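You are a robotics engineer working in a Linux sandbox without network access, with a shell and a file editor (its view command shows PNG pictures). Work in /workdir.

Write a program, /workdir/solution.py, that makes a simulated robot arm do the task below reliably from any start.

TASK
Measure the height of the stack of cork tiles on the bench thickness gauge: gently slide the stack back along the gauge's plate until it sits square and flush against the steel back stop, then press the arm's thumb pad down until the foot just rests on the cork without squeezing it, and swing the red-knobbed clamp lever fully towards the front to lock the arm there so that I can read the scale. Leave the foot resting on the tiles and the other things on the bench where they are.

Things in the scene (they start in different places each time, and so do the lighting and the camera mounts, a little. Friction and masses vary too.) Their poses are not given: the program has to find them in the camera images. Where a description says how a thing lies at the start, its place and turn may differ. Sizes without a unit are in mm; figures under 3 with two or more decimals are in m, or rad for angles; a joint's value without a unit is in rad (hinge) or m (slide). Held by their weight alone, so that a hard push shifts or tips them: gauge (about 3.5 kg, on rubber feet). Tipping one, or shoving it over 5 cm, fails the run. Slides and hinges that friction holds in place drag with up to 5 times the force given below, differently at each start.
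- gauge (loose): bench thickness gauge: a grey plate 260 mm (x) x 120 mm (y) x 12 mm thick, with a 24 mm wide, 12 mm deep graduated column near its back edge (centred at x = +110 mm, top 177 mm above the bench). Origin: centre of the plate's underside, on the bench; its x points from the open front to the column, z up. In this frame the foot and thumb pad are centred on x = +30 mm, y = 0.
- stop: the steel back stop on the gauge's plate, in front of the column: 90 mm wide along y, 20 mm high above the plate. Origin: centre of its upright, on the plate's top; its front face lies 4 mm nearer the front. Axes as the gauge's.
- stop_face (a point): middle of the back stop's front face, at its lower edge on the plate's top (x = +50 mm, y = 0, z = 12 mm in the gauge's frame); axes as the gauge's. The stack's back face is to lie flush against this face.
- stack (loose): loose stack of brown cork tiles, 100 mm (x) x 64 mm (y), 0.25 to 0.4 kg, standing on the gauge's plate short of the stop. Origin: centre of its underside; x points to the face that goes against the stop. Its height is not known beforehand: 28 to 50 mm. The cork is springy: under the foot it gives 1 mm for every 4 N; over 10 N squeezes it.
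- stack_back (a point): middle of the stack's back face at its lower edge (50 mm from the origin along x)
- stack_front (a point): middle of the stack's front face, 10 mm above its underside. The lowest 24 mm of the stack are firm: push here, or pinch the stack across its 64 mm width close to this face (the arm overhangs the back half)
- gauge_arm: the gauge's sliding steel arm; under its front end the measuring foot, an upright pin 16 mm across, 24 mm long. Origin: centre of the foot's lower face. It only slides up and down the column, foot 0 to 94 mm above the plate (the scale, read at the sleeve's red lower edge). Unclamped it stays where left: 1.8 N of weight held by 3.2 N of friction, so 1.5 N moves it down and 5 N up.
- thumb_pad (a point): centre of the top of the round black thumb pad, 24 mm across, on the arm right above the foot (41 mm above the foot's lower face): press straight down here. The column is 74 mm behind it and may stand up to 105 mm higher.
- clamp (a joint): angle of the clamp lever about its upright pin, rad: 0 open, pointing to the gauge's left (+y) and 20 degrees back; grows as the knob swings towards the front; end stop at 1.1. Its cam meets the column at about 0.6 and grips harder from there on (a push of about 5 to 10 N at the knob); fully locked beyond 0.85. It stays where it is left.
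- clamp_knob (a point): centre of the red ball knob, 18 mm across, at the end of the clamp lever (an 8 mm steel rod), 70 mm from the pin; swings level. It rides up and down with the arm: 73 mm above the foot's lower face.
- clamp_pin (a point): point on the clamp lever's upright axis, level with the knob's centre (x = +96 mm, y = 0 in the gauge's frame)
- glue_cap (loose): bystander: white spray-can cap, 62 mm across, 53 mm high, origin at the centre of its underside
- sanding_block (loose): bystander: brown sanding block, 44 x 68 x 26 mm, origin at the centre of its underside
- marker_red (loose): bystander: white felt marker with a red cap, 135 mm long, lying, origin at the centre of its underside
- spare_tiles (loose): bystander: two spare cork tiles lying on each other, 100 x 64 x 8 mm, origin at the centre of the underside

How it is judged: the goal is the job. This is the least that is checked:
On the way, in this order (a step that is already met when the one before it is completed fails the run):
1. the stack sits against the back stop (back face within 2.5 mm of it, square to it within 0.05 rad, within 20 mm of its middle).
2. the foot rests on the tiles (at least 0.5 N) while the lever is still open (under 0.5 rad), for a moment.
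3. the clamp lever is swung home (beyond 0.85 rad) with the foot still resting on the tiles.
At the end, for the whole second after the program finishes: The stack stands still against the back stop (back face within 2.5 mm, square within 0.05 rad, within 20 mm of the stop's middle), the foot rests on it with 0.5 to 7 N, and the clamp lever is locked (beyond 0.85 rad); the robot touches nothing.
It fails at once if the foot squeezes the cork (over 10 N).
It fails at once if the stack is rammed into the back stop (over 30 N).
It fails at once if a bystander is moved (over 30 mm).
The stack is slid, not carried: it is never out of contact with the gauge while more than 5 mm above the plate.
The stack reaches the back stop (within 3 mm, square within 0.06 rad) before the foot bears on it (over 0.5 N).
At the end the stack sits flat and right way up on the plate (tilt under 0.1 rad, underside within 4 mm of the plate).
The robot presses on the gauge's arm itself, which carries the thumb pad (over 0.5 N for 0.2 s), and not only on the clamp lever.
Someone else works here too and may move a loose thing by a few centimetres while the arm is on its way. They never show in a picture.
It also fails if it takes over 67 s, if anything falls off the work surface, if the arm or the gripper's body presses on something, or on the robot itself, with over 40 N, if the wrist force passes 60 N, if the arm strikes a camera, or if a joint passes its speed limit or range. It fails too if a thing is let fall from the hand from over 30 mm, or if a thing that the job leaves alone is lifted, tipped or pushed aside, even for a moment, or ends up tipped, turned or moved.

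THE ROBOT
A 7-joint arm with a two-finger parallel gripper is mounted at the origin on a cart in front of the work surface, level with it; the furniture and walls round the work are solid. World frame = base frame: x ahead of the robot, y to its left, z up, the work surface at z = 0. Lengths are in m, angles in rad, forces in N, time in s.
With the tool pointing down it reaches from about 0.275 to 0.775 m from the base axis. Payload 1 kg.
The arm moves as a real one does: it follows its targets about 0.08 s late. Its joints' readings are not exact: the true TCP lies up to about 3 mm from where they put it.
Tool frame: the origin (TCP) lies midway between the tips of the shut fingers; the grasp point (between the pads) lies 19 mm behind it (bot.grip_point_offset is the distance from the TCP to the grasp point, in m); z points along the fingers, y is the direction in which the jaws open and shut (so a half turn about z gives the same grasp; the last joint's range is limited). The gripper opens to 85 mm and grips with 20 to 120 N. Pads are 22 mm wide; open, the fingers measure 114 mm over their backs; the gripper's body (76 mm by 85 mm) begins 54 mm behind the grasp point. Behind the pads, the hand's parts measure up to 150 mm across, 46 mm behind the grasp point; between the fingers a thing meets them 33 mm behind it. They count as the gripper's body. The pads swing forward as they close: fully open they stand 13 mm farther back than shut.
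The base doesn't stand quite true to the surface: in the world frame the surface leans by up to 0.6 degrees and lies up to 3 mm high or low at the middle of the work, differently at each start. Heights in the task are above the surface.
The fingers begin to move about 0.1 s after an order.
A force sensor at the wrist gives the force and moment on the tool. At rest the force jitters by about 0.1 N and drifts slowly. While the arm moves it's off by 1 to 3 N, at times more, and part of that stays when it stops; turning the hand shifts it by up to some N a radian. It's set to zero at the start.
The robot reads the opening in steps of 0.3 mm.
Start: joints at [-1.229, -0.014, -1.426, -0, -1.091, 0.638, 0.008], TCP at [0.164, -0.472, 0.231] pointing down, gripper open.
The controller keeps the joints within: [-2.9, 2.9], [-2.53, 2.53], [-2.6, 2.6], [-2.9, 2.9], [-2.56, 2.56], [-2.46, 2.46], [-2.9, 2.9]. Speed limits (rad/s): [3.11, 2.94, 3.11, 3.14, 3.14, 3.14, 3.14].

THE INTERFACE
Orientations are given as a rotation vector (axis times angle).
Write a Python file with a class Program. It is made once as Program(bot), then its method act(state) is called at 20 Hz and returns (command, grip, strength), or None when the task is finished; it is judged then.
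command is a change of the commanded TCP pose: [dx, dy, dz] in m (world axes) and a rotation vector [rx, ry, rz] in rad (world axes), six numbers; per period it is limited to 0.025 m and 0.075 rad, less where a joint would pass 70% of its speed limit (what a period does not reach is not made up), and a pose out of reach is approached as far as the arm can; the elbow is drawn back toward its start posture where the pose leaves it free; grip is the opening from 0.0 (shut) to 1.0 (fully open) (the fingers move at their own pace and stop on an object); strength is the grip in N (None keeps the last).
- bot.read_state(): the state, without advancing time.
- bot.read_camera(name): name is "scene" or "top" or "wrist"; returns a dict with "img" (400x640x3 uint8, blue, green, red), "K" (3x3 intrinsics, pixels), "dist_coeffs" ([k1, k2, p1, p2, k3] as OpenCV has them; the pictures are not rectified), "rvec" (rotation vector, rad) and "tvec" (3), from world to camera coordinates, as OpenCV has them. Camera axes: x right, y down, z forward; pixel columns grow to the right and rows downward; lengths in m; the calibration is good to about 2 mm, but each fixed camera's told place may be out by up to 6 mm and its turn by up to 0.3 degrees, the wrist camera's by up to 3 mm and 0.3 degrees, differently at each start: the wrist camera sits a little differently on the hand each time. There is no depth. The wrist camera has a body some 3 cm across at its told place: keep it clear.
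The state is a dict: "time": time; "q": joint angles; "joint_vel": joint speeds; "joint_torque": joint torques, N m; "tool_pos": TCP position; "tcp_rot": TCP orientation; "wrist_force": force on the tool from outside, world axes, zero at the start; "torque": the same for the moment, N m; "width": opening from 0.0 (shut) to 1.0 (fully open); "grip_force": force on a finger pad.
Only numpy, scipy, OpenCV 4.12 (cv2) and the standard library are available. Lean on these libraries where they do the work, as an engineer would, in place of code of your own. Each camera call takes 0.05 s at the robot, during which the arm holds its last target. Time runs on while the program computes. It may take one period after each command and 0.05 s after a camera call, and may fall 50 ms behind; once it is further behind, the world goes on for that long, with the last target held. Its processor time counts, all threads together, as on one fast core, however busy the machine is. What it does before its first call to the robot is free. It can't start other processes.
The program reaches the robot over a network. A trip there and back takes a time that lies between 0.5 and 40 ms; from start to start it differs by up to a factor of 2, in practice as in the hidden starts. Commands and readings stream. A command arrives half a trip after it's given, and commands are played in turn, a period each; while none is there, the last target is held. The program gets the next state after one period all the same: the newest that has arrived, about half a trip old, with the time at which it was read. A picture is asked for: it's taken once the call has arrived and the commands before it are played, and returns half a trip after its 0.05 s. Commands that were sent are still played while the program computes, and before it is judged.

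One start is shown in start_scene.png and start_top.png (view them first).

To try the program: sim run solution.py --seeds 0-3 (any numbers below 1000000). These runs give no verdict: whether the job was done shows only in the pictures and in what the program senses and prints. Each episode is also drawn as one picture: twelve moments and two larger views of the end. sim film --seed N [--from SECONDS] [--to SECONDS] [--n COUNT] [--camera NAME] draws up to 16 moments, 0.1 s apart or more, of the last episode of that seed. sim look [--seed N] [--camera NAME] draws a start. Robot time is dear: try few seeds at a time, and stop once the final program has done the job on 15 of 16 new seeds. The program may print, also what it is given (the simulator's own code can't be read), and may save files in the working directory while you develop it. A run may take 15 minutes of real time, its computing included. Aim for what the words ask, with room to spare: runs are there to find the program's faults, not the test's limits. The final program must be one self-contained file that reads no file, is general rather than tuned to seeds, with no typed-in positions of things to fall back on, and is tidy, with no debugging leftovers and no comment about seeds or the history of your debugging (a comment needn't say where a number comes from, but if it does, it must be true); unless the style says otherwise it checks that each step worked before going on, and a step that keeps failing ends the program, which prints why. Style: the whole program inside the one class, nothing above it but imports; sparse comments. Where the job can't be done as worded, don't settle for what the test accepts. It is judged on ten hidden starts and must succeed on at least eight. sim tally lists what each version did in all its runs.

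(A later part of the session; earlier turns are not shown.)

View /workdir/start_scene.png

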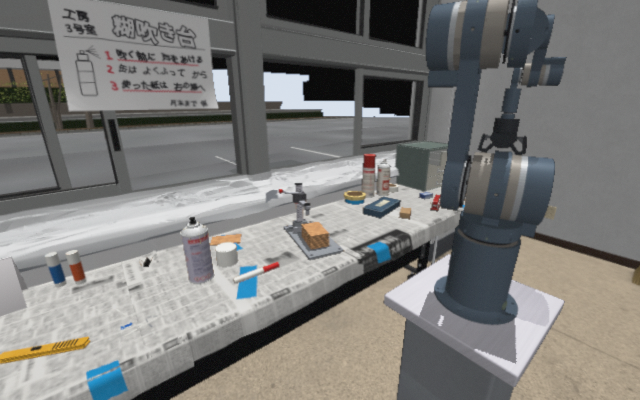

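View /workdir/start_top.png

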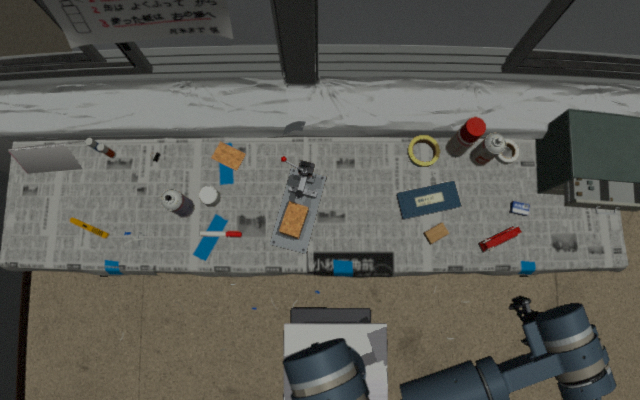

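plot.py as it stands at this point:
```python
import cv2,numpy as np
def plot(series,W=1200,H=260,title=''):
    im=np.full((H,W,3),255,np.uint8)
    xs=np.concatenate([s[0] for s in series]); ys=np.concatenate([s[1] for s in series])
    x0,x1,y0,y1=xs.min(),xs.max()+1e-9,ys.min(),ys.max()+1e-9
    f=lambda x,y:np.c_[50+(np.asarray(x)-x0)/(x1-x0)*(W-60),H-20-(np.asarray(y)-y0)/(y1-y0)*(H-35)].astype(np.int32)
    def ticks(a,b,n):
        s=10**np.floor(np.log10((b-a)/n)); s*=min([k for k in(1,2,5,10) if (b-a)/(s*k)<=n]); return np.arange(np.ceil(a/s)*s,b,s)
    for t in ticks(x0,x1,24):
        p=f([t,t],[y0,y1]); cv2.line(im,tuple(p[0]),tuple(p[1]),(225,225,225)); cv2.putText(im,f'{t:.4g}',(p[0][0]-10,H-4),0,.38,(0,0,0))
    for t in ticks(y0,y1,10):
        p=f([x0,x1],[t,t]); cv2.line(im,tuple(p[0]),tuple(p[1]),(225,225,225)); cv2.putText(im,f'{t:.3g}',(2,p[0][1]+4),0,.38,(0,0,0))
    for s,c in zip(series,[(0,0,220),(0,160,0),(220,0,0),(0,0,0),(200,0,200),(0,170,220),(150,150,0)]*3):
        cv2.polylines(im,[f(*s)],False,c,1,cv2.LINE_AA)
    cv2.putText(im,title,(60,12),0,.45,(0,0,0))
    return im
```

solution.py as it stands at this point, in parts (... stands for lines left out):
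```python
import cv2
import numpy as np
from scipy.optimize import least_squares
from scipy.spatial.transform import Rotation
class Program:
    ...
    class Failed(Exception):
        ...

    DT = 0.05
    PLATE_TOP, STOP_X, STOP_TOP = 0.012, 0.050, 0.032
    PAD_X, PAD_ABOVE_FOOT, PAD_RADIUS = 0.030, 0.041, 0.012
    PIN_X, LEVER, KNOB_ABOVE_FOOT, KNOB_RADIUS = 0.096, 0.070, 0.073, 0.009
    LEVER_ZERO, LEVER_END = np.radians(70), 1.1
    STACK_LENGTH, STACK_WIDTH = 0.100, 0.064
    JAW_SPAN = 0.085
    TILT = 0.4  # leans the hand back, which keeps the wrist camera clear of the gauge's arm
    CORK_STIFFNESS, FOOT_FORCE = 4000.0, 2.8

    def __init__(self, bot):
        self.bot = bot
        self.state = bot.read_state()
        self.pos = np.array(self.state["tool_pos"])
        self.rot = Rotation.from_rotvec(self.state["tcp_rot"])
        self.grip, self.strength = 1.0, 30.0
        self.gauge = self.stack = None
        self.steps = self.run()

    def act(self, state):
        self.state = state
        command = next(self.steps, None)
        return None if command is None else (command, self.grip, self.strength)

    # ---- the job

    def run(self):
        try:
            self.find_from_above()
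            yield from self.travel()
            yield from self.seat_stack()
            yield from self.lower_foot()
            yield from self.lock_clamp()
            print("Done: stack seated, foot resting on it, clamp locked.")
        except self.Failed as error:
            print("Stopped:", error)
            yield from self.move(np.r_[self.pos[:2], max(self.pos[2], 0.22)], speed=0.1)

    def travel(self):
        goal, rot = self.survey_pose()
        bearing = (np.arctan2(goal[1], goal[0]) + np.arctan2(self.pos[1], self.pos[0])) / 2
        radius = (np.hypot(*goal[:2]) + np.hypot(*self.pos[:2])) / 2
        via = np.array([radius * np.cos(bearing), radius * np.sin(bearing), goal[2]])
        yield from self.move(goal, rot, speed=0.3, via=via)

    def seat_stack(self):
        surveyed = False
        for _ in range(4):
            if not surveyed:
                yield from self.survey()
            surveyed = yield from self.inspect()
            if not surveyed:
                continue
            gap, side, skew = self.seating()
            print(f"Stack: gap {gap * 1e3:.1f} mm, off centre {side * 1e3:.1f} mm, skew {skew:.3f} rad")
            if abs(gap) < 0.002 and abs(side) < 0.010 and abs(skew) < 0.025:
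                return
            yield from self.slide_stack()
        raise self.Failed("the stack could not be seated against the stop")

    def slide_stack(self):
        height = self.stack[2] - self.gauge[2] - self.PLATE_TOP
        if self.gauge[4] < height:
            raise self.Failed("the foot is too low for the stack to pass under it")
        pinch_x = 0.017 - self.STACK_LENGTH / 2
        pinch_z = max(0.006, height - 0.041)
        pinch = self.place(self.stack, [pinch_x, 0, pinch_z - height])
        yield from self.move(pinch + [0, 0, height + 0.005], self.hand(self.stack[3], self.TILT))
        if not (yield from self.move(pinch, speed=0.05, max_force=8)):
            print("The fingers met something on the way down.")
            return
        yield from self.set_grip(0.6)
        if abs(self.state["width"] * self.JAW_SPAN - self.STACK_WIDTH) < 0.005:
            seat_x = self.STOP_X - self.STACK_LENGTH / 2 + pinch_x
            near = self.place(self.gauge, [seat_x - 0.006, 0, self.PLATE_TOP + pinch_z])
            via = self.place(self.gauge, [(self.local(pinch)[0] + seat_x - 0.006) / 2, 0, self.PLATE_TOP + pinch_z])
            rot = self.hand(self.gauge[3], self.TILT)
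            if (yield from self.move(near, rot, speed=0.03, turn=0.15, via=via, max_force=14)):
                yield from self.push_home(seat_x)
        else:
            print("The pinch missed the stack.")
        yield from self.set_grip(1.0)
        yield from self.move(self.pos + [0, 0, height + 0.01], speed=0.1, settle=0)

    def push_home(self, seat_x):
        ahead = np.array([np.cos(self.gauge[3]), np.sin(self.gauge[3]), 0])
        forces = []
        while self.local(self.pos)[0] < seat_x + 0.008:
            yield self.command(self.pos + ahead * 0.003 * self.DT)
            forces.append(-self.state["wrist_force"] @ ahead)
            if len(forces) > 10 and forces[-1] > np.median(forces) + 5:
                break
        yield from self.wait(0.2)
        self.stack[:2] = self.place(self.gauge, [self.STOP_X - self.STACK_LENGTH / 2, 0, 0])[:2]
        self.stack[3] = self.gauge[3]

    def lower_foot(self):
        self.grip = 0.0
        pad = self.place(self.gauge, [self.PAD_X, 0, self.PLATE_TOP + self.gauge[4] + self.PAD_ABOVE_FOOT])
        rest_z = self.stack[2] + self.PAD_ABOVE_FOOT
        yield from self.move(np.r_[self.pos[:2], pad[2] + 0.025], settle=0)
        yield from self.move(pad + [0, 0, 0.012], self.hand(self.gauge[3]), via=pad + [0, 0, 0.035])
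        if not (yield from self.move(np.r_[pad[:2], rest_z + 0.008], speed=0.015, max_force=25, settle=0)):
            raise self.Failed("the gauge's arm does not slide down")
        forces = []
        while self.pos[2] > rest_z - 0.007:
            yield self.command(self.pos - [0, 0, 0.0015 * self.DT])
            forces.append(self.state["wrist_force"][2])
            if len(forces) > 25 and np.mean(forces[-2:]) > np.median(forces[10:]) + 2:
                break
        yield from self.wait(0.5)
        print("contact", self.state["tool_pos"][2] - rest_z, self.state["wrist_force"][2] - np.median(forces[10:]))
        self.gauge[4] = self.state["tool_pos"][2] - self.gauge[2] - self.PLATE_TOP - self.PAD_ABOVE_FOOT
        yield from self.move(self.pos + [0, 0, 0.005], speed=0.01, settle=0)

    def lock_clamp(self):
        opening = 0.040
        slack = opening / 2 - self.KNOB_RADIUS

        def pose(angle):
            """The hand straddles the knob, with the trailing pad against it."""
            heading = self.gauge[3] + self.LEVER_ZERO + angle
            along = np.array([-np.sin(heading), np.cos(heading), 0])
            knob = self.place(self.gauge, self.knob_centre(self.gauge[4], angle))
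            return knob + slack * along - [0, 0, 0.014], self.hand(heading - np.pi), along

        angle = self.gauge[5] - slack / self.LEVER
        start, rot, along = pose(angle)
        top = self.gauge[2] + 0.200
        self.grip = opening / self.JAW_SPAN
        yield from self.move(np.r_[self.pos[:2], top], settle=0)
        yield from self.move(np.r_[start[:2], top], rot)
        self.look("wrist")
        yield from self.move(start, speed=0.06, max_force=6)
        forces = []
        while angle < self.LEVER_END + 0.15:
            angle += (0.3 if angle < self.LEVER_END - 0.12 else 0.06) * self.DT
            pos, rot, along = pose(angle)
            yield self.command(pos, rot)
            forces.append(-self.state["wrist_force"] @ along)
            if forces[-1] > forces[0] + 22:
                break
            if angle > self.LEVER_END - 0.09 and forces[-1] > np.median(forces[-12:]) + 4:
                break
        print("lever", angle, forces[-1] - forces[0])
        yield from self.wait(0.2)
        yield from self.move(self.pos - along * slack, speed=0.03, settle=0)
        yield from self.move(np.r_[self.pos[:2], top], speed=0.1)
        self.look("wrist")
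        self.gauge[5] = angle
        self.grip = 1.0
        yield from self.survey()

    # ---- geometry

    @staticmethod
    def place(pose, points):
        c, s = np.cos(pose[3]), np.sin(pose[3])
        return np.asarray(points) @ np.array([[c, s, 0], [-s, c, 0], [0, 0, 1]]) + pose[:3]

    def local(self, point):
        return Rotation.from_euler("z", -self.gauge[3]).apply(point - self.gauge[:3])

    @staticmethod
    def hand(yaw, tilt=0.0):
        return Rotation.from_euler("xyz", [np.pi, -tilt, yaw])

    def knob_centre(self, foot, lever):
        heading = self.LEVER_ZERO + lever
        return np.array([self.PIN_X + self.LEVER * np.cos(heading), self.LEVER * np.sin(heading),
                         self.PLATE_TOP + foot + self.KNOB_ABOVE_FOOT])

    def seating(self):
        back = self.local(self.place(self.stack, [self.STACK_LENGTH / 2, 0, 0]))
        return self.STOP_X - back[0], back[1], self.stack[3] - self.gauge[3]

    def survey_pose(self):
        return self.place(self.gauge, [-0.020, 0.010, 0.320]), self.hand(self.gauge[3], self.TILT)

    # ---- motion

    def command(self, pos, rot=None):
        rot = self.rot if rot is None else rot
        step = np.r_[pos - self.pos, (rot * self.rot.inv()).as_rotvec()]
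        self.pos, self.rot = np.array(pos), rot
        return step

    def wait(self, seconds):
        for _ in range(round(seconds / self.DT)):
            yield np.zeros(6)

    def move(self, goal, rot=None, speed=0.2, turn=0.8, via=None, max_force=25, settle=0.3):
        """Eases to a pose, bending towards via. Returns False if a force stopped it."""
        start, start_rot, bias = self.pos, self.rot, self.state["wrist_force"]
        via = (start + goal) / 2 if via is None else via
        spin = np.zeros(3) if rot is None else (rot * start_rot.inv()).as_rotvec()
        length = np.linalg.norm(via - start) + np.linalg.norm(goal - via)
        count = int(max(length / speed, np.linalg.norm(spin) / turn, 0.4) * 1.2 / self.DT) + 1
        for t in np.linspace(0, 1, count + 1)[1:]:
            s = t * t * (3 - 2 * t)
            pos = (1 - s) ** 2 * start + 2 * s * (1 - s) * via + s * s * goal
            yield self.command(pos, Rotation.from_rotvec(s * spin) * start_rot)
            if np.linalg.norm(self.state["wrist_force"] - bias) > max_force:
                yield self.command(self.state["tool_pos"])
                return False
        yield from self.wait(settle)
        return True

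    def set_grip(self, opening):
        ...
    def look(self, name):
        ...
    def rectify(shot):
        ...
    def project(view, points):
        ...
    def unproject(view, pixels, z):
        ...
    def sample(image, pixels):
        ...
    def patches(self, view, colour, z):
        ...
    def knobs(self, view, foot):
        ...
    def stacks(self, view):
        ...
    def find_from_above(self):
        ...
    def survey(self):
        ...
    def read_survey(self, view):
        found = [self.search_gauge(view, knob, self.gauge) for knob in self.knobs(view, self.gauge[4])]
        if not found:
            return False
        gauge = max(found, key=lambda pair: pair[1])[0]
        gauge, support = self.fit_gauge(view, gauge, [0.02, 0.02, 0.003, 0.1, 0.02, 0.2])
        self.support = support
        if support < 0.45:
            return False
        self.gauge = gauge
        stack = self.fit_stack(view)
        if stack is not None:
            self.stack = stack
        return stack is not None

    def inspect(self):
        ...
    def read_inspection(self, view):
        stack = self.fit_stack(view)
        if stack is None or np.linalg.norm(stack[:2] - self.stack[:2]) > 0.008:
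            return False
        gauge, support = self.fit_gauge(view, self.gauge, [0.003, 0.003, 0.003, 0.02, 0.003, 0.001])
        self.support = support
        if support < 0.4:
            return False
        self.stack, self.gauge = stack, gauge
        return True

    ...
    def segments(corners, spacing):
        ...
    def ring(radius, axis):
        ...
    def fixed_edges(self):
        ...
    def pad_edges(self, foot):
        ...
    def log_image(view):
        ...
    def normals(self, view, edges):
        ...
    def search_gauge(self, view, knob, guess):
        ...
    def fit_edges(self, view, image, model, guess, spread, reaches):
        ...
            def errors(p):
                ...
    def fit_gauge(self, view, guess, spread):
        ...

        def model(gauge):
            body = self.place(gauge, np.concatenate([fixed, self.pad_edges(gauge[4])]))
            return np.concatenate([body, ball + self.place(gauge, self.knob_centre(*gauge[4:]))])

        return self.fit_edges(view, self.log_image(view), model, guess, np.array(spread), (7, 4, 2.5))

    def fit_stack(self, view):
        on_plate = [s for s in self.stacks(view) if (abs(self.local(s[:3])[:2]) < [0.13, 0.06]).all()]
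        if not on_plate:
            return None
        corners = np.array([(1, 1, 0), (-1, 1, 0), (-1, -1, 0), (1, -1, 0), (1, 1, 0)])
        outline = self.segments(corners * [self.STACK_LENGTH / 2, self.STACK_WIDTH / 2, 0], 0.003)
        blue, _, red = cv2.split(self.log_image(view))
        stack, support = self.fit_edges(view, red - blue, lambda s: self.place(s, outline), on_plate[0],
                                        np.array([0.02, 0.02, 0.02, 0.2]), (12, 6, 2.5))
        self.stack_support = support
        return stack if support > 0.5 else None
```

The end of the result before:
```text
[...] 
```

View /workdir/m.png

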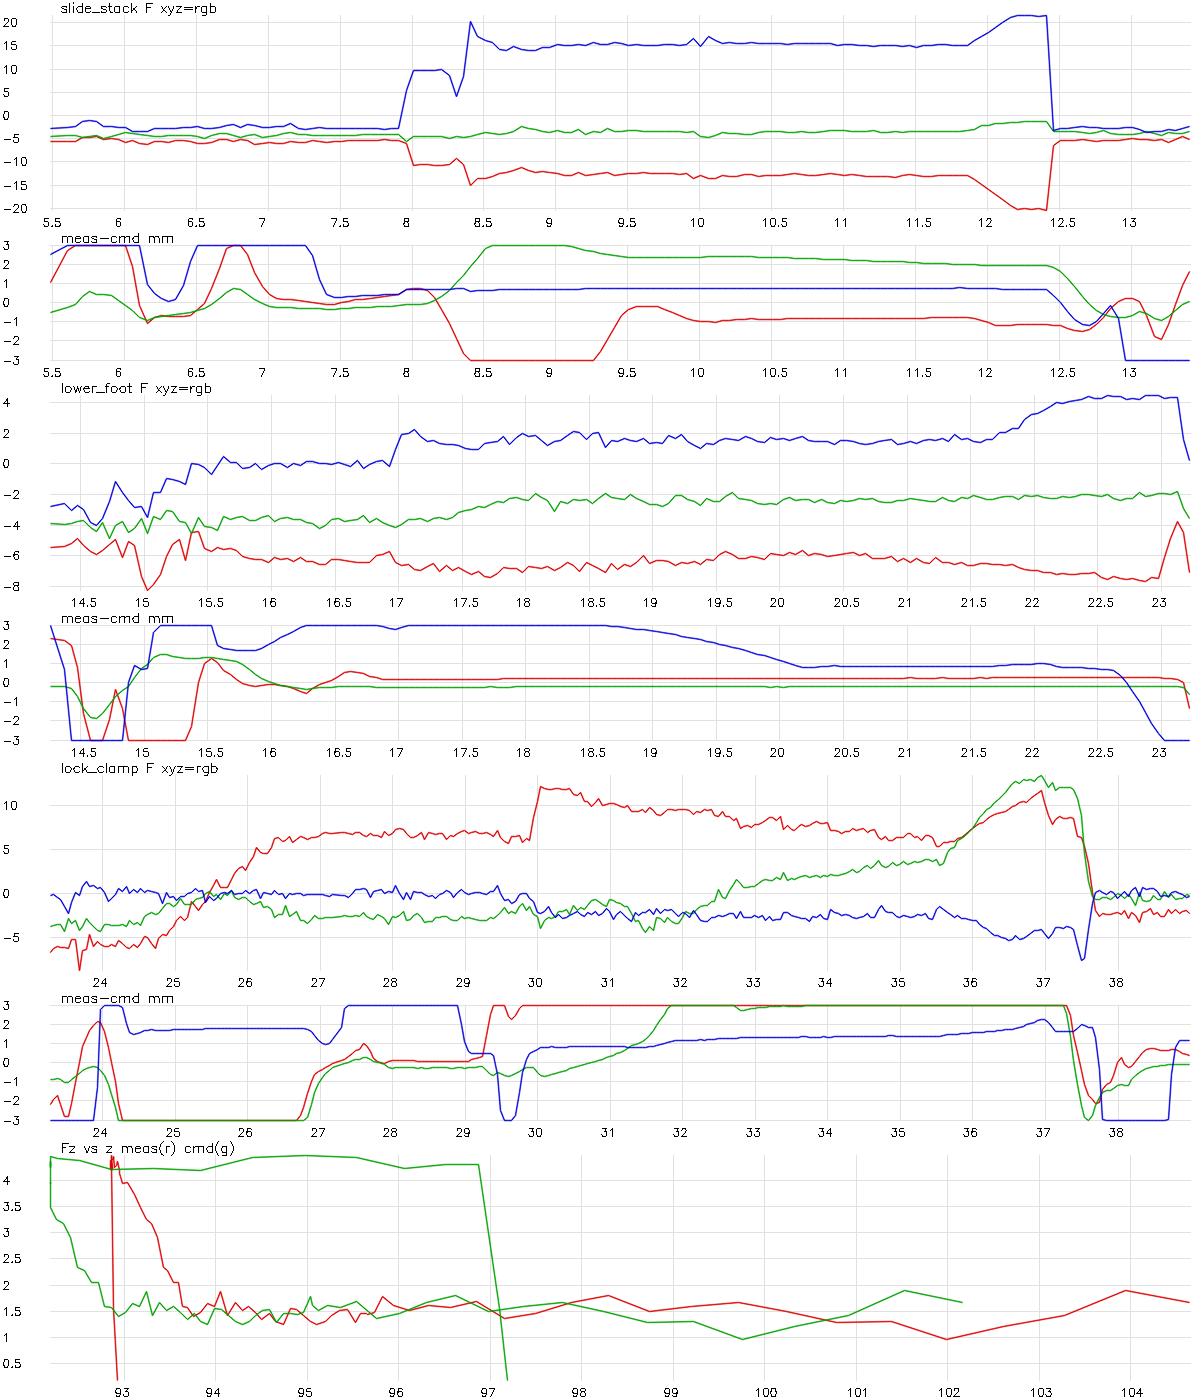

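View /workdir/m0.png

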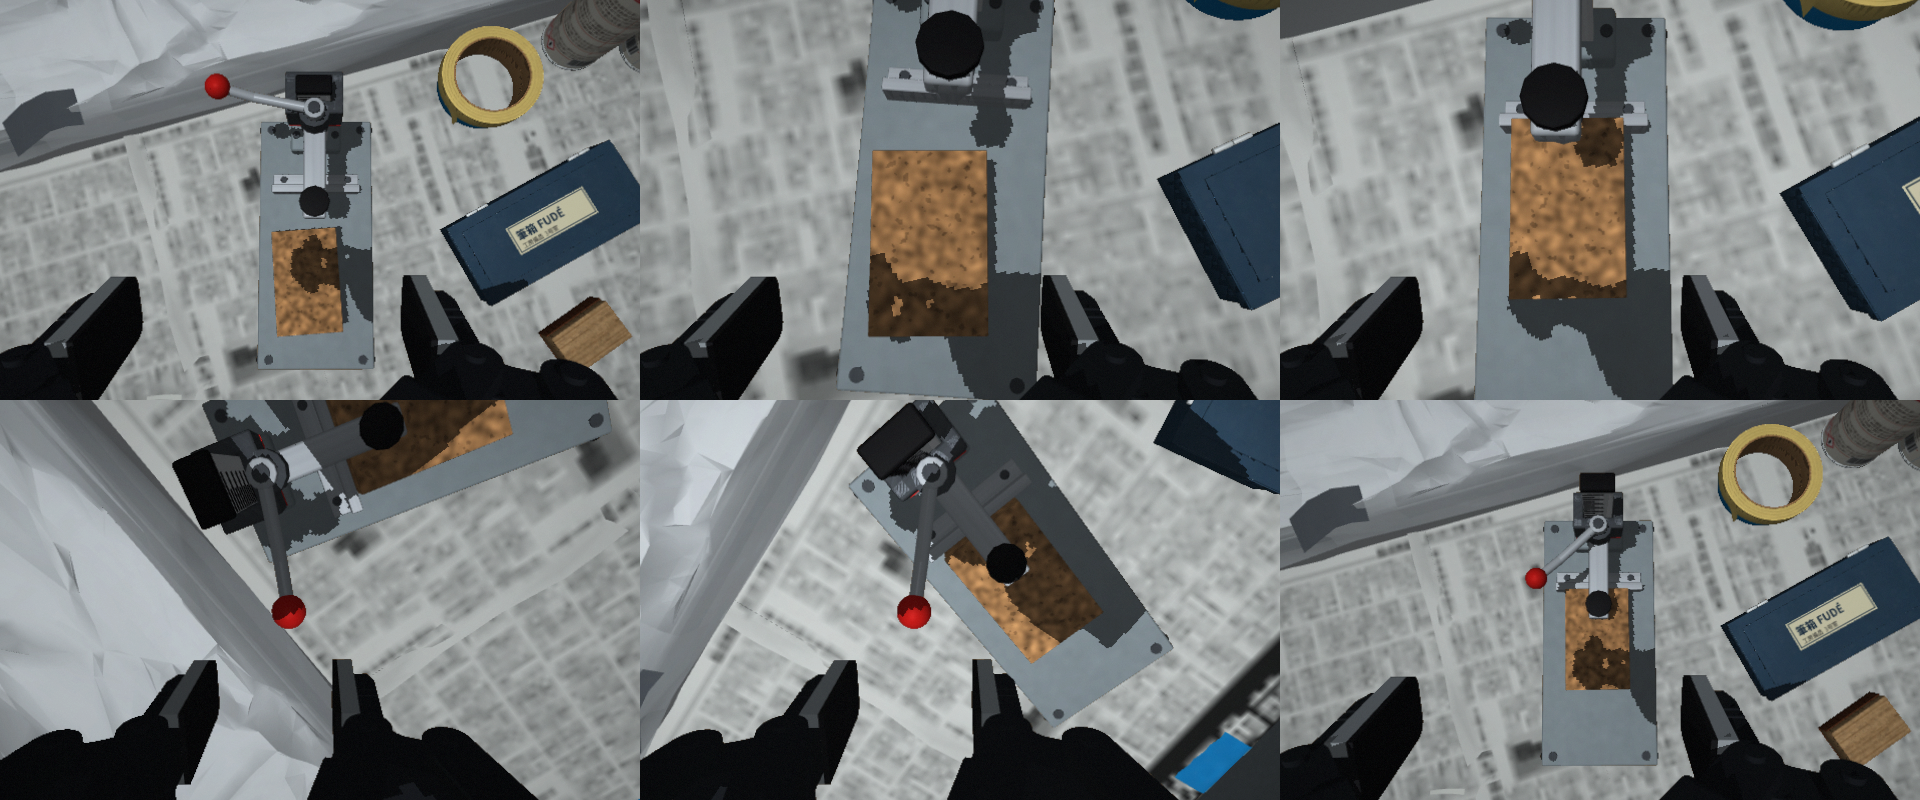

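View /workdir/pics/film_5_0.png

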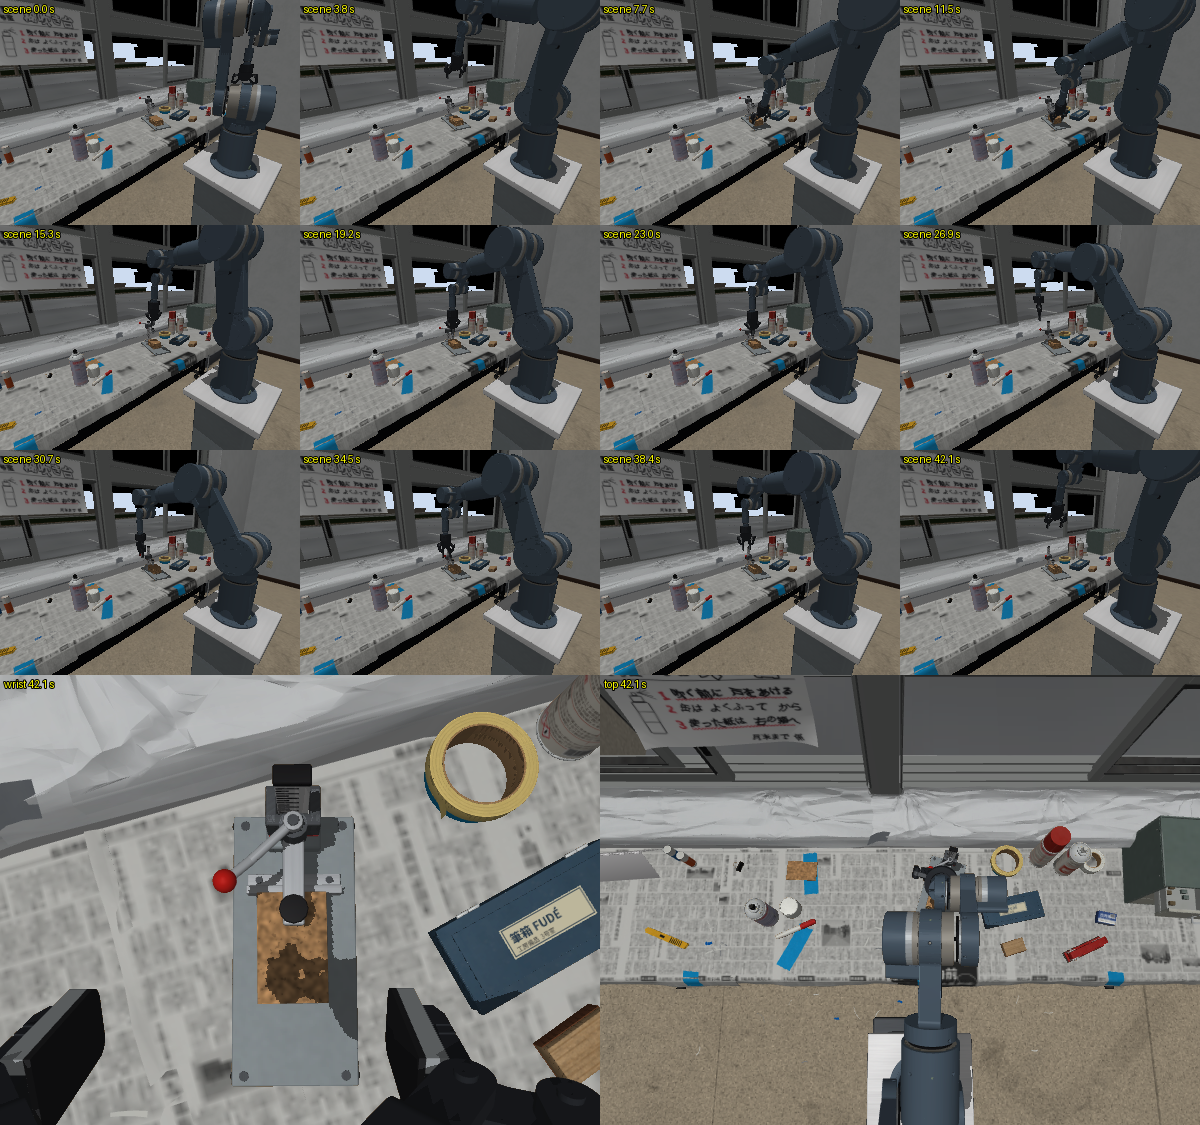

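```bash
cd /workdir; cat > t5.py <<'E'
import pickle,sys,cv2,numpy as np
from plot import plot
from scipy.spatial.transform import Rotation as R
pics,log,g,stk=pickle.load(open(f'd/r_{sys.argv[1]}.pkl','rb'))
t=np.array([l[0]['time'] for l in log]); F=np.array([l[0]['wrist_force'] for l in log]); P=np.array([l[0]['tool_pos'] for l in log]); C=np.array([l[1] for l in log]); ph=np.array([l[3] for l in log])
Wd=np.array([l[0]['width'] for l in log]);Q=np.array([l[0]['q'] for l in log]);V=np.array([l[0]['joint_vel'] for l in log])
E=np.array([(R.from_rotvec(l[0]['tcp_rot'])*R.from_rotvec(l[2]).inv()).as_rotvec() for l in log])
Rz=R.from_euler('z',-g[3]); F=Rz.apply(F);P=Rz.apply(P-g[:3])*1e3;C=Rz.apply(C-g[:3])*1e3
a,b=map(float,sys.argv[2:4]); m=(t>a)&(t<b); z=np.median(C[m,2])
o=[plot([(t[m],F[m,k]) for k in range(3)],title='F',H=220),plot([(t[m],(P-C)[m,k]) for k in range(3)],title='meas-cmd',H=220),plot([(t[m],np.clip(X[m,2]-z,-5,5)) for X in(P,C)],title='z meas, cmd',H=200),plot([(t[m],V[m,k]) for k in range(7)],title='qd',H=220),plot([(t[m],E[m,k]) for k in range(3)],title='rot err',H=180),plot([(t[m],Wd[m]*85)],title='width',H=150)]
cv2.imwrite(sys.argv[4],np.vstack(o)); print(Q[m][::20].round(2))
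E
python3 t5.py 37996 27 39 m.png; python3 t5.py 37996 7 14 m1.png
```

View /workdir/m.png

View /workdir/m1.png

```text
[[-0.04  0.64 -0.78 -0.   -0.76  0.96  2.18]
 [-0.04  0.64 -0.84 -0.   -0.75  0.91  2.18]
 [-0.04  0.66 -0.92 -0.   -0.74  0.83  2.18]
 [-0.03  0.62 -0.97 -0.   -0.76  0.79  1.98]
 [-0.03  0.55 -1.05 -0.   -0.79  0.74  1.68]
 [-0.03  0.48 -1.13 -0.   -0.82  0.69  1.37]
 [-0.04  0.44 -1.18 -0.   -0.84  0.67  1.15]
 [-0.04  0.43 -1.19 -0.   -0.85  0.66  1.09]
 [-0.05  0.42 -1.2  -0.   -0.86  0.65  1.02]
 [-0.05  0.42 -1.21 -0.   -0.86  0.64  0.96]
 [-0.05  0.41 -1.22 -0.   -0.86  0.63  0.89]
 [-0.05  0.43 -1.17 -0.   -0.87  0.68  0.9 ]]
[[ 0.   -0.23 -2.1  -0.11 -0.88 -0.    0.27]
 [ 0.   -0.2  -2.12 -0.11 -0.85 -0.02  0.28]
 [-0.   -0.14 -2.07 -0.13 -0.82  0.    0.32]
 [-0.   -0.1  -2.04 -0.14 -0.81  0.01  0.35]
 [-0.01 -0.09 -2.03 -0.14 -0.8   0.02  0.35]
 [-0.01 -0.08 -2.02 -0.14 -0.8   0.02  0.35]
 [-0.01 -0.08 -2.01 -0.14 -0.8   0.02  0.35]]
```

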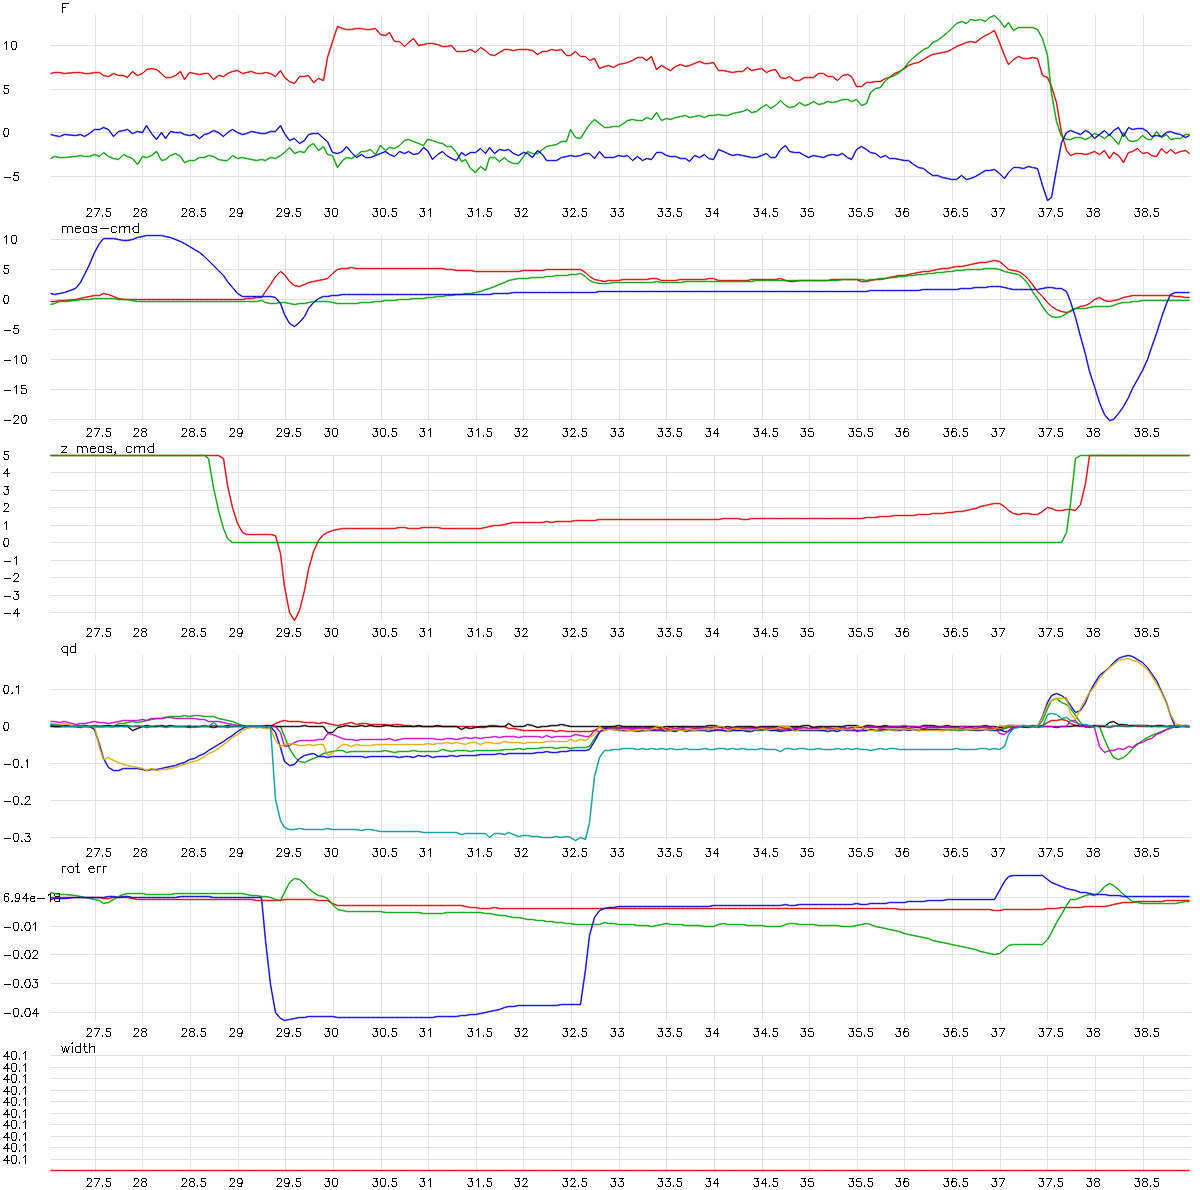

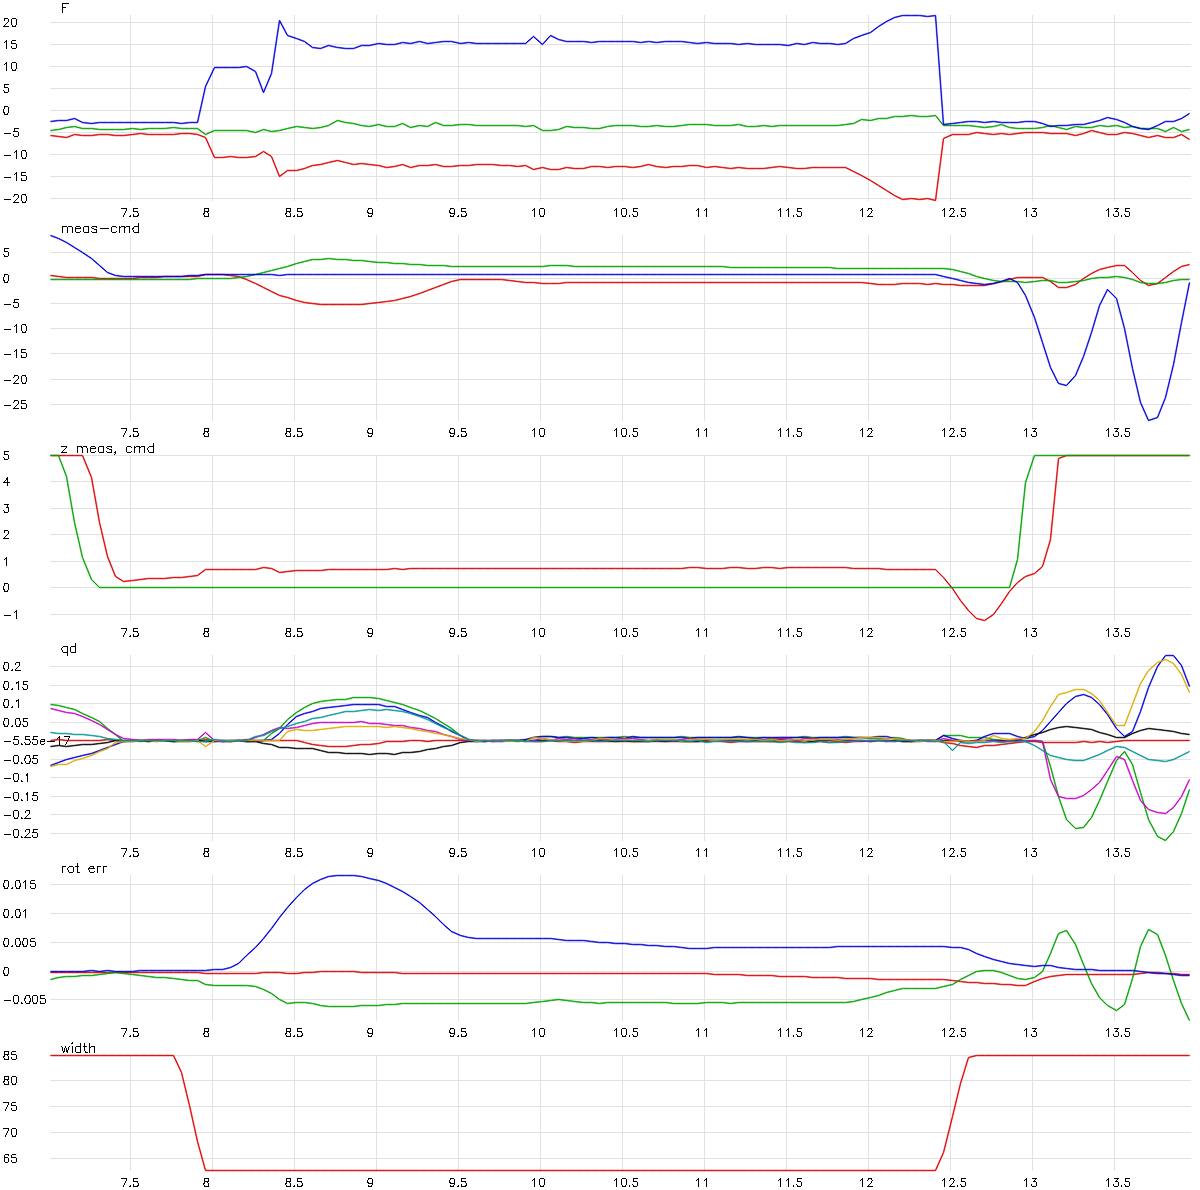

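```bash
cd /workdir; cat > ed.py <<'E'
s=open('solution.py').read()
a=s.index('    # ---- the job'); b=s.index('    # ---- geometry')
s=s[:a]+'''    # ---- the job

    def run(self):
        try:
            self.find_from_above()
            yield from self.travel()
            yield from self.seat_stack()
            yield from self.lower_foot()
            yield from self.lock_clamp()
            print("Done: the stack is seated, the foot rests on it and the clamp is locked.")
        except self.Failed as error:
            print("Stopped:", error)
            yield from self.rise(self.CLEAR_Z)

    def travel(self):
        goal, rot = self.survey_pose()
        bearing = (np.arctan2(goal[1], goal[0]) + np.arctan2(self.pos[1], self.pos[0])) / 2
        radius = (np.hypot(*goal[:2]) + np.hypot(*self.pos[:2])) / 2
        via = np.array([radius * np.cos(bearing), radius * np.sin(bearing), goal[2]])
        yield from self.move(goal, rot, speed=0.3, via=via, settle=0)

    def seat_stack(self):
        yield from self.survey()
        for tries_left in (3, 2, 1, 0):
            if not (yield from self.inspect()):
                yield from self.survey()
                if not (yield from self.inspect()):
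                    continue
            if self.is_seated(0.0015, 0.025):
                return
            if tries_left:
                yield from self.slide_stack()
        raise self.Failed("the stack could not be seated against the stop")

    def slide_stack(self):
        """Pinches the stack near its front, slides it to the stop and lets go."""
        height = self.stack[2] - self.gauge[2] - self.PLATE_TOP
        if self.gauge[4] < height:
            raise self.Failed("the foot is too low for the stack to pass under it")
        pinch_x, pinch_z = 0.017 - self.STACK_LENGTH / 2, max(0.006, height - 0.041)
        pinch = self.place(self.stack, [pinch_x, 0, pinch_z - height])
        yield from self.move(pinch + [0, 0, height + 0.005], self.hand(self.stack[3], self.PINCH_TILT))
        arrived = yield from self.move(pinch, speed=0.04, max_force=7)
        unloaded = self.force()
        if not arrived or not self.stack_is_there():
            print("The stack is not between the fingers.")
        else:
            yield from self.set_grip(0.6)
            if abs(self.state["width"] * self.JAW_SPAN - self.STACK_WIDTH) > 0.005:
                print("The pinch missed the stack.")
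            else:
                self.float_on(unloaded[2] + 2.0)
                yield from self.push_to_stop(self.STOP_X - self.STACK_LENGTH / 2 + pinch_x)
                self.float_on(None)
            yield from self.set_grip(1.0)
        yield from self.rise(self.stack[2] + 0.020)

    def push_to_stop(self, seat_x):
        start_x, _, z = self.local(self.pos)
        near_x = min(seat_x - 0.006, max(start_x, seat_x - 0.012) + 0.006)
        near, via = self.place(self.gauge, [[near_x, 0, z], [(start_x + near_x) / 2, 0, z]])
        rot = self.hand(self.gauge[3], self.PINCH_TILT)
        yield from self.wait(0.6)
        if not (yield from self.move(near, rot, speed=0.025, turn=0.12, via=via, max_force=18)):
            print("The stack met something on its way.")
            return
        ahead = np.array([np.cos(self.gauge[3]), np.sin(self.gauge[3]), 0])
        forces = []
        while self.local(self.pos)[0] < seat_x + 0.010:
            yield self.command(self.pos + ahead * 0.004 * self.DT)
            forces.append(-self.force() @ ahead)
            if len(forces) > 5 and forces[-1] > np.median(forces) + 6:
                break
        yield from self.wait(0.2)
        self.stack[:2] = self.place(self.gauge, [self.STOP_X - self.STACK_LENGTH / 2, 0, 0])[:2]
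        self.stack[3] = self.gauge[3]

    def lower_foot(self):
        """The force on the pad is steady while the arm slides; any rise is what the cork takes."""
        self.grip = 0.0
        pad = self.place(self.gauge, [self.PAD_X, 0, self.PLATE_TOP + self.gauge[4] + self.PAD_ABOVE_FOOT])
        rest_z = self.stack[2] + self.PAD_ABOVE_FOOT
        yield from self.rise(pad[2] + 0.025)
        yield from self.move(pad + [0, 0, 0.012], self.hand(self.gauge[3]), via=pad + [0, 0, 0.035], settle=0.5)
        unloaded, sliding, load = self.force()[2], [], 0.0
        while load < 1.8:
            z = self.state["tool_pos"][2]
            if z < rest_z - 0.010:
                raise self.Failed("the foot did not meet the cork")
            if self.force()[2] > unloaded + 25:
                raise self.Failed("the gauge's arm does not slide down")
            speed = np.clip(2.0 * (z - rest_z - 0.009), 0.0018, 0.015)
            yield self.command(self.pos - [0, 0, speed * self.DT])
            if z < pad[2] - 0.007:
                sliding = sliding[-40:] + [self.force()[2]]
            if len(sliding) > 5 and np.mean(sliding[-2:]) > np.median(sliding) + 1.6:
                yield from self.wait(0.3)
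                load = (yield from self.mean_force(0.3))[2] - np.median(sliding)
        z = self.state["tool_pos"][2]
        print(f"Foot: {load:.1f} N on the cork, {(z - rest_z) * 1e3:+.1f} mm from where it was expected")
        if load > 7 or z > rest_z + 0.012:
            raise self.Failed("the foot is not resting lightly on the cork")
        self.gauge[4] = z - self.gauge[2] - self.PLATE_TOP - self.PAD_ABOVE_FOOT
        yield from self.move(self.pos + [0, 0, 0.008], speed=0.015, settle=0)

    def lock_clamp(self):
        for _ in range(3):
            yield from self.swing_lever()
            yield from self.rise(self.CLEAR_Z)
            self.grip = 1.0
            yield from self.survey()
            print(f"Lever: {self.gauge[5]:.2f} rad")
            if self.gauge[5] > self.LEVER_END - 0.1:
                if not self.is_seated(0.004, 0.05):
                    raise self.Failed("the stack has left the stop")
                return
        raise self.Failed("the clamp lever could not be swung home")

    def swing_lever(self):
        """Straddles the knob and pushes it round with one pad until the end stop is felt."""
        opening = 0.060
        slack = opening / 2 - self.KNOB_RADIUS

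        def pose(angle, lead):
            heading = self.gauge[3] + self.LEVER_ZERO + angle
            along = np.array([-np.sin(heading), np.cos(heading), 0])
            knob = self.place(self.gauge, self.knob_centre(self.gauge[4], angle))
            return knob + lead * along - [0, 0, 0.016], self.hand(heading - np.pi), along

        angle = self.gauge[5]
        start, rot, along = pose(angle, 0)
        self.grip = opening / self.JAW_SPAN
        yield from self.rise(self.CLEAR_Z)
        yield from self.move(np.r_[start[:2], self.CLEAR_Z], rot)
        knobs = self.knobs(self.look("wrist"), self.gauge[4] + self.gauge[2])
        if not any(np.linalg.norm((knob - start)[:2]) < 0.009 for knob in knobs):
            print("The knob is not under the hand.")
            return
        if not (yield from self.move(start, speed=0.07, max_force=5)):
            print("The fingers met something above the knob.")
            return
        # The joints' friction makes the hand dip as it sets off, so it does that clear of the knob.
        yield from self.move(pose(angle, slack - 0.007)[0], speed=0.025, settle=0.1)
        unloaded = yield from self.mean_force(0.2)
        self.float_on(unloaded[2] + 1.0)
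        lead, rate, creeping = slack - 0.007, 0.0, []
        while angle < self.LEVER_END + 0.2:
            near_end = angle > self.LEVER_END - 0.07
            rate = 0.07 if near_end else min(rate + 0.01, 0.3)
            if lead < slack:
                lead += rate * self.LEVER * self.DT
            else:
                angle += rate * self.DT
            pos, rot, along = pose(angle, lead)
            yield self.command(pos, rot)
            push = (unloaded - self.force()) @ along
            if near_end:
                creeping.append(push)
            if push > 30 or (len(creeping) > 3 and np.mean(creeping[-2:]) > np.median(creeping) + 3):
                break
        yield from self.wait(0.15)
        self.float_on(None)
        self.gauge[5] = min(angle, self.LEVER_END)
        yield from self.move(self.pos - along * 0.018, speed=0.04, settle=0)

'''+s[b:]
s=s.replace('''    TILT = 0.4  # leans the hand back, which keeps the wrist camera clear of the gauge's arm
    CORK_STIFFNESS, FOOT_FORCE = 4000.0, 2.8
''','''    VIEW_TILT = 0.4
    PINCH_TILT = 0.25  # leaning the hand back keeps the wrist camera clear of the gauge's arm
    CLEAR_Z = 0.200
''').replace('self.TILT','self.VIEW_TILT')
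s=s.replace('''        self.grip, self.strength = 1.0, 30.0
''','''        self.grip = 1.0
        self.float_force, self.float_offset = None, 0.0
''').replace('self.grip, self.strength)','self.grip, self.STRENGTH)').replace('JAW_SPAN = 0.085','JAW_SPAN, STRENGTH = 0.085, 25.0')
a=s.index('    def seating(self)'); b=s.index('    def survey_pose')
s=s[:a]+'''    def is_seated(self, max_gap, max_skew):
        back = self.local(self.place(self.stack, [self.STACK_LENGTH / 2, 0, 0]))
        gap, skew = self.STOP_X - back[0], self.stack[3] - self.gauge[3]
        print(f"Stack: gap {gap * 1e3:.1f} mm, off centre {back[1] * 1e3:.1f} mm, skew {skew:.3f} rad")
        return gap < max_gap and abs(back[1]) < 0.010 and abs(skew) < max_skew

'''+s[b:]
a=s.index('    def command(self'); b=s.index('    def move(self')
s=s[:a]+'''    def force(self):
        return np.asarray(self.state["wrist_force"])

    def float_on(self, force):
        """Lets the hand's height give way so as to hold this vertical force; None ends that."""
        self.pos = self.pos + [0, 0, self.float_offset]
        self.float_force, self.float_offset = force, 0.0

    def command(self, pos, rot=None):
        rot = self.rot if rot is None else rot
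        step = np.r_[pos - self.pos, (rot * self.rot.inv()).as_rotvec()]
        self.pos, self.rot = np.array(pos), rot
        if self.float_force is not None:
            give = np.clip(0.0002 * (self.force()[2] - self.float_force), -0.002, 0.002) * self.DT
            step[2] += give
            self.float_offset += give
        return step

    def wait(self, seconds):
        for _ in range(round(seconds / self.DT)):
            yield self.command(self.pos)

    def mean_force(self, seconds):
        forces = []
        for command in self.wait(seconds):
            yield command
            forces.append(self.force())
        return np.mean(forces, axis=0)

    def rise(self, z):
        if z > self.pos[2] + 0.001:
            yield from self.move(np.r_[self.pos[:2], z], speed=0.15, max_force=np.inf, settle=0)

'''+s[b:]
s=s.replace('turn=0.8','turn=1.0').replace('self.state["wrist_force"] - bias','self.force() - bias').replace('self.rot, self.state["wrist_force"]','self.rot, self.force()')
s=s.replace('yield self.command(self.state["tool_pos"])','yield self.command(self.state["tool_pos"] - np.array([0, 0, self.float_offset]))')
a=s.index('    def fit_stack(')
s=s[:a]+'''    def fit_stack(self, view, guess):
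        corners = np.array([(1, 1, 0), (-1, 1, 0), (-1, -1, 0), (1, -1, 0), (1, 1, 0)])
        inset = 0.0005  # the top tile's outline shows a little inside the nominal size
        outline = self.segments(corners * [self.STACK_LENGTH / 2 - inset, self.STACK_WIDTH / 2 - inset, 0], 0.003)
        blue, _, red = cv2.split(self.log_image(view))
        stack, support = self.fit_edges(view, red - blue, lambda s: self.place(s, outline), guess,
                                        np.array([0.02, 0.02, 0.02, 0.2]), (12, 6, 2.5))
        self.stack_support = support
        return stack if support > 0.5 else None

    def find_stack(self, view):
        for guess in self.stacks(view):
            if (abs(self.local(guess[:3])[:2]) < [0.13, 0.06]).all():
                return self.fit_stack(view, guess)
        return None

    def stack_is_there(self):
        stack = self.fit_stack(self.look("wrist"), self.stack)
        return stack is not None and np.linalg.norm(stack[:2] - self.stack[:2]) < 0.005
'''
s=s.replace('stack = self.fit_stack(view)\n','stack = self.find_stack(view)\n')
open('solution.py','w').write(s)
E
python3 ed.py
cat >> hook.py <<'E'
    def fit_stack(s,v,g):
        r=super().fit_stack(v,g)
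        if g is s.stack: print('there',r,s.stack_support)
        return r
    def knobs(s,v,f):
        r=super().knobs(v,f)
        if s.gauge is not None and s.pos[2]<.25: print('knob',[k-s.pos for k in r])
        return r
E
cat solution.py hook.py > dev.py; sim run dev.py --seeds 1-3
```

```text
seed 1: ran (60.93 s, 0.48 s of it while the program computed)
  peaks (forces smoothed over 0.04 s; joint_speed as a share of its limit): {'wrist_N': 15.73, 'joint_speed': 0.63}
  printed:
    top [0.5731 0.1255 0.     0.2738 0.07   0.12  ]
    survey 4.1 True [0.5743 0.1203 0.0007 0.2742 0.0715 0.1417] [0.5128 0.1117 0.0516 0.0864] 0.9183673469387755 1.0
    inspect 5.8 True [ 0.5756  0.1216 -0.0005  0.2741  0.0698  0.1417] [0.5138 0.1132 0.0509 0.0856] 0.8472222222222222 1.0
    Stack: gap 62.6 mm, off centre -0.7 mm, skew -0.188 rad
    there [0.5139 0.1138 0.0519 0.0876] 0.9907407407407407
    The stack met something on its way.
    inspect 12.8 False [ 0.5756  0.1216 -0.0005  0.2741  0.0698  0.1417] [0.5138 0.1132 0.0509 0.0856] 0.8472222222222222 1.0
    survey 14.5 True [0.5744 0.1203 0.0005 0.2758 0.0716 0.1432] [0.542  0.1121 0.05   0.166 ] 0.9081632653061225 1.0
    inspect 16.1 True [ 0.5758  0.1217 -0.0017  0.274   0.0711  0.1432] [0.5429 0.1134 0.0506 0.1656] 0.7891156462585034 1.0
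    Stack: gap 34.2 mm, off centre -4.6 mm, skew -0.108 rad
    there [0.5429 0.1139 0.0515 0.165 ] 1.0
    The stack met something on its way.
    inspect 23.1 False [ 0.5758  0.1217 -0.0017  0.274   0.0711  0.1432] [0.5429 0.1134 0.0506 0.1656] 0.7891156462585034 0.9351851851851852
    survey 24.7 True [0.5743 0.1203 0.0004 0.2756 0.0718 0.1451] [0.5683 0.119  0.0499 0.2488] 0.8418367346938775 0.9259259259259259
    inspect 26.4 True [ 0.5756  0.1216 -0.0018  0.2739  0.0713  0.1451] [0.569  0.1202 0.0504 0.2486] 0.815068493150685 0.9259259259259259
    Stack: gap 6.7 mm, off centre -0.9 mm, skew -0.025 rad
    there [0.5688 0.1206 0.0514 0.2492] 0.9770114942528736
    inspect 34.7 True [ 0.5755  0.1215 -0.0019  0.2747  0.0716  0.1451] [0.5742 0.1226 0.0502 0.256 ] 0.78 0.9074074074074074
    Stack: gap 0.9 mm, off centre 0.5 mm, skew -0.019 rad
    Foot: 2.5 N on the cork, +2.6 mm from where it was expected
    knob [array([ 0.0047, -0.0011, -0.0742])]
    survey 59.4 True [0.5747 0.1203 0.0002 0.2743 0.0365 1.088 ] [0.5736 0.1215 0.0485 0.2554] 0.8469387755102041 0.9351851851851852
    Lever: 1.09 rad
    Stack: gap 0.8 mm, off centre 0.5 mm, skew -0.019 rad
    Done: the stack is seated, the foot rests on it and the clamp is locked.
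    tag 56676
seed 2: ran (41.25 s, 0.35 s of it while the program computed)
  peaks (forces smoothed over 0.04 s; joint_speed as a share of its limit): {'wrist_N': 12.87, 'joint_speed': 0.62}
  printed:
    top [ 0.5923 -0.0352  0.     -0.2458  0.088   0.06  ]
    survey 3.6 True [ 0.5898 -0.0379 -0.0019 -0.2448  0.0814  0.1065] [ 0.5404 -0.034   0.043  -0.2534] 0.8571428571428571 1.0
    inspect 5.3 True [ 0.5907 -0.0369 -0.0026 -0.2441  0.0812  0.1065] [ 0.5411 -0.0327  0.0423 -0.2508] 0.8300653594771242 1.0
    Stack: gap 49.1 mm, off centre -8.2 mm, skew -0.007 rad
    there [ 0.5412 -0.0319  0.0437 -0.2491] 1.0
    inspect 15.0 True [ 0.5907 -0.0368 -0.003  -0.2441  0.0819  0.1065] [ 0.5902 -0.0373  0.0424 -0.2389] 0.8333333333333334 0.9074074074074074
    Stack: gap 0.4 mm, off centre -0.3 mm, skew 0.005 rad
    Foot: 2.7 N on the cork, +4.1 mm from where it was expected
    knob [array([ 0.0017,  0.0023, -0.0804])]
    survey 39.7 True [ 0.5896 -0.0379 -0.0033 -0.2453  0.0295  1.0844] [ 0.5894 -0.0385  0.0409 -0.2365] 0.9081632653061225 0.9444444444444444
    Lever: 1.08 rad
    Stack: gap 0.1 mm, off centre -0.2 mm, skew 0.009 rad
    Done: the stack is seated, the foot rests on it and the clamp is locked.
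    tag 61706
seed 3: ran (42.04 s, 0.72 s of it while the program computed)
  peaks (forces smoothed over 0.04 s; joint_speed as a share of its limit): {'wrist_N': 14.37, 'joint_speed': 0.63}
  printed:
    top [ 0.5225 -0.0386  0.      0.0574  0.082   0.12  ]
    survey 3.4 True [ 0.5217 -0.0326 -0.0018  0.0541  0.0705  0.083 ] [ 0.4676 -0.0371  0.0513 -0.0493] 0.8061224489795918 0.9907407407407407
    inspect 5.3 True [ 0.5231 -0.0323 -0.0026  0.0565  0.0686  0.083 ] [ 0.4686 -0.0364  0.0523 -0.0476] 0.8266666666666667 1.0
    Stack: gap 54.9 mm, off centre -6.2 mm, skew -0.104 rad
    there [ 0.469  -0.036   0.0532 -0.0462] 0.9764705882352941
    inspect 15.4 True [ 0.5228 -0.0324 -0.0024  0.055   0.0683  0.083 ] [ 0.5221 -0.0321  0.0528  0.0558] 0.7666666666666667 0.8981481481481481
    Stack: gap 0.7 mm, off centre 0.4 mm, skew 0.001 rad
    Foot: 2.6 N on the cork, +2.2 mm from where it was expected
    knob [array([ 0.0005, -0.001 , -0.0721])]
    survey 40.4 True [ 0.5219 -0.0326 -0.0024  0.0537  0.0345  1.0828] [ 0.5212 -0.0327  0.0498  0.0538] 0.8367346938775511 0.9351851851851852
    Lever: 1.08 rad
    Stack: gap 0.7 mm, off centre -0.0 mm, skew 0.000 rad
    Done: the stack is seated, the foot rests on it and the clamp is locked.
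    tag 40661
seed 1 drawn, picture: /workdir/pics/film_8_1.png
seed 2 drawn, picture: /workdir/pics/film_8_2.png
seed 3 drawn, picture: /workdir/pics/film_8_3.png
3 run
```

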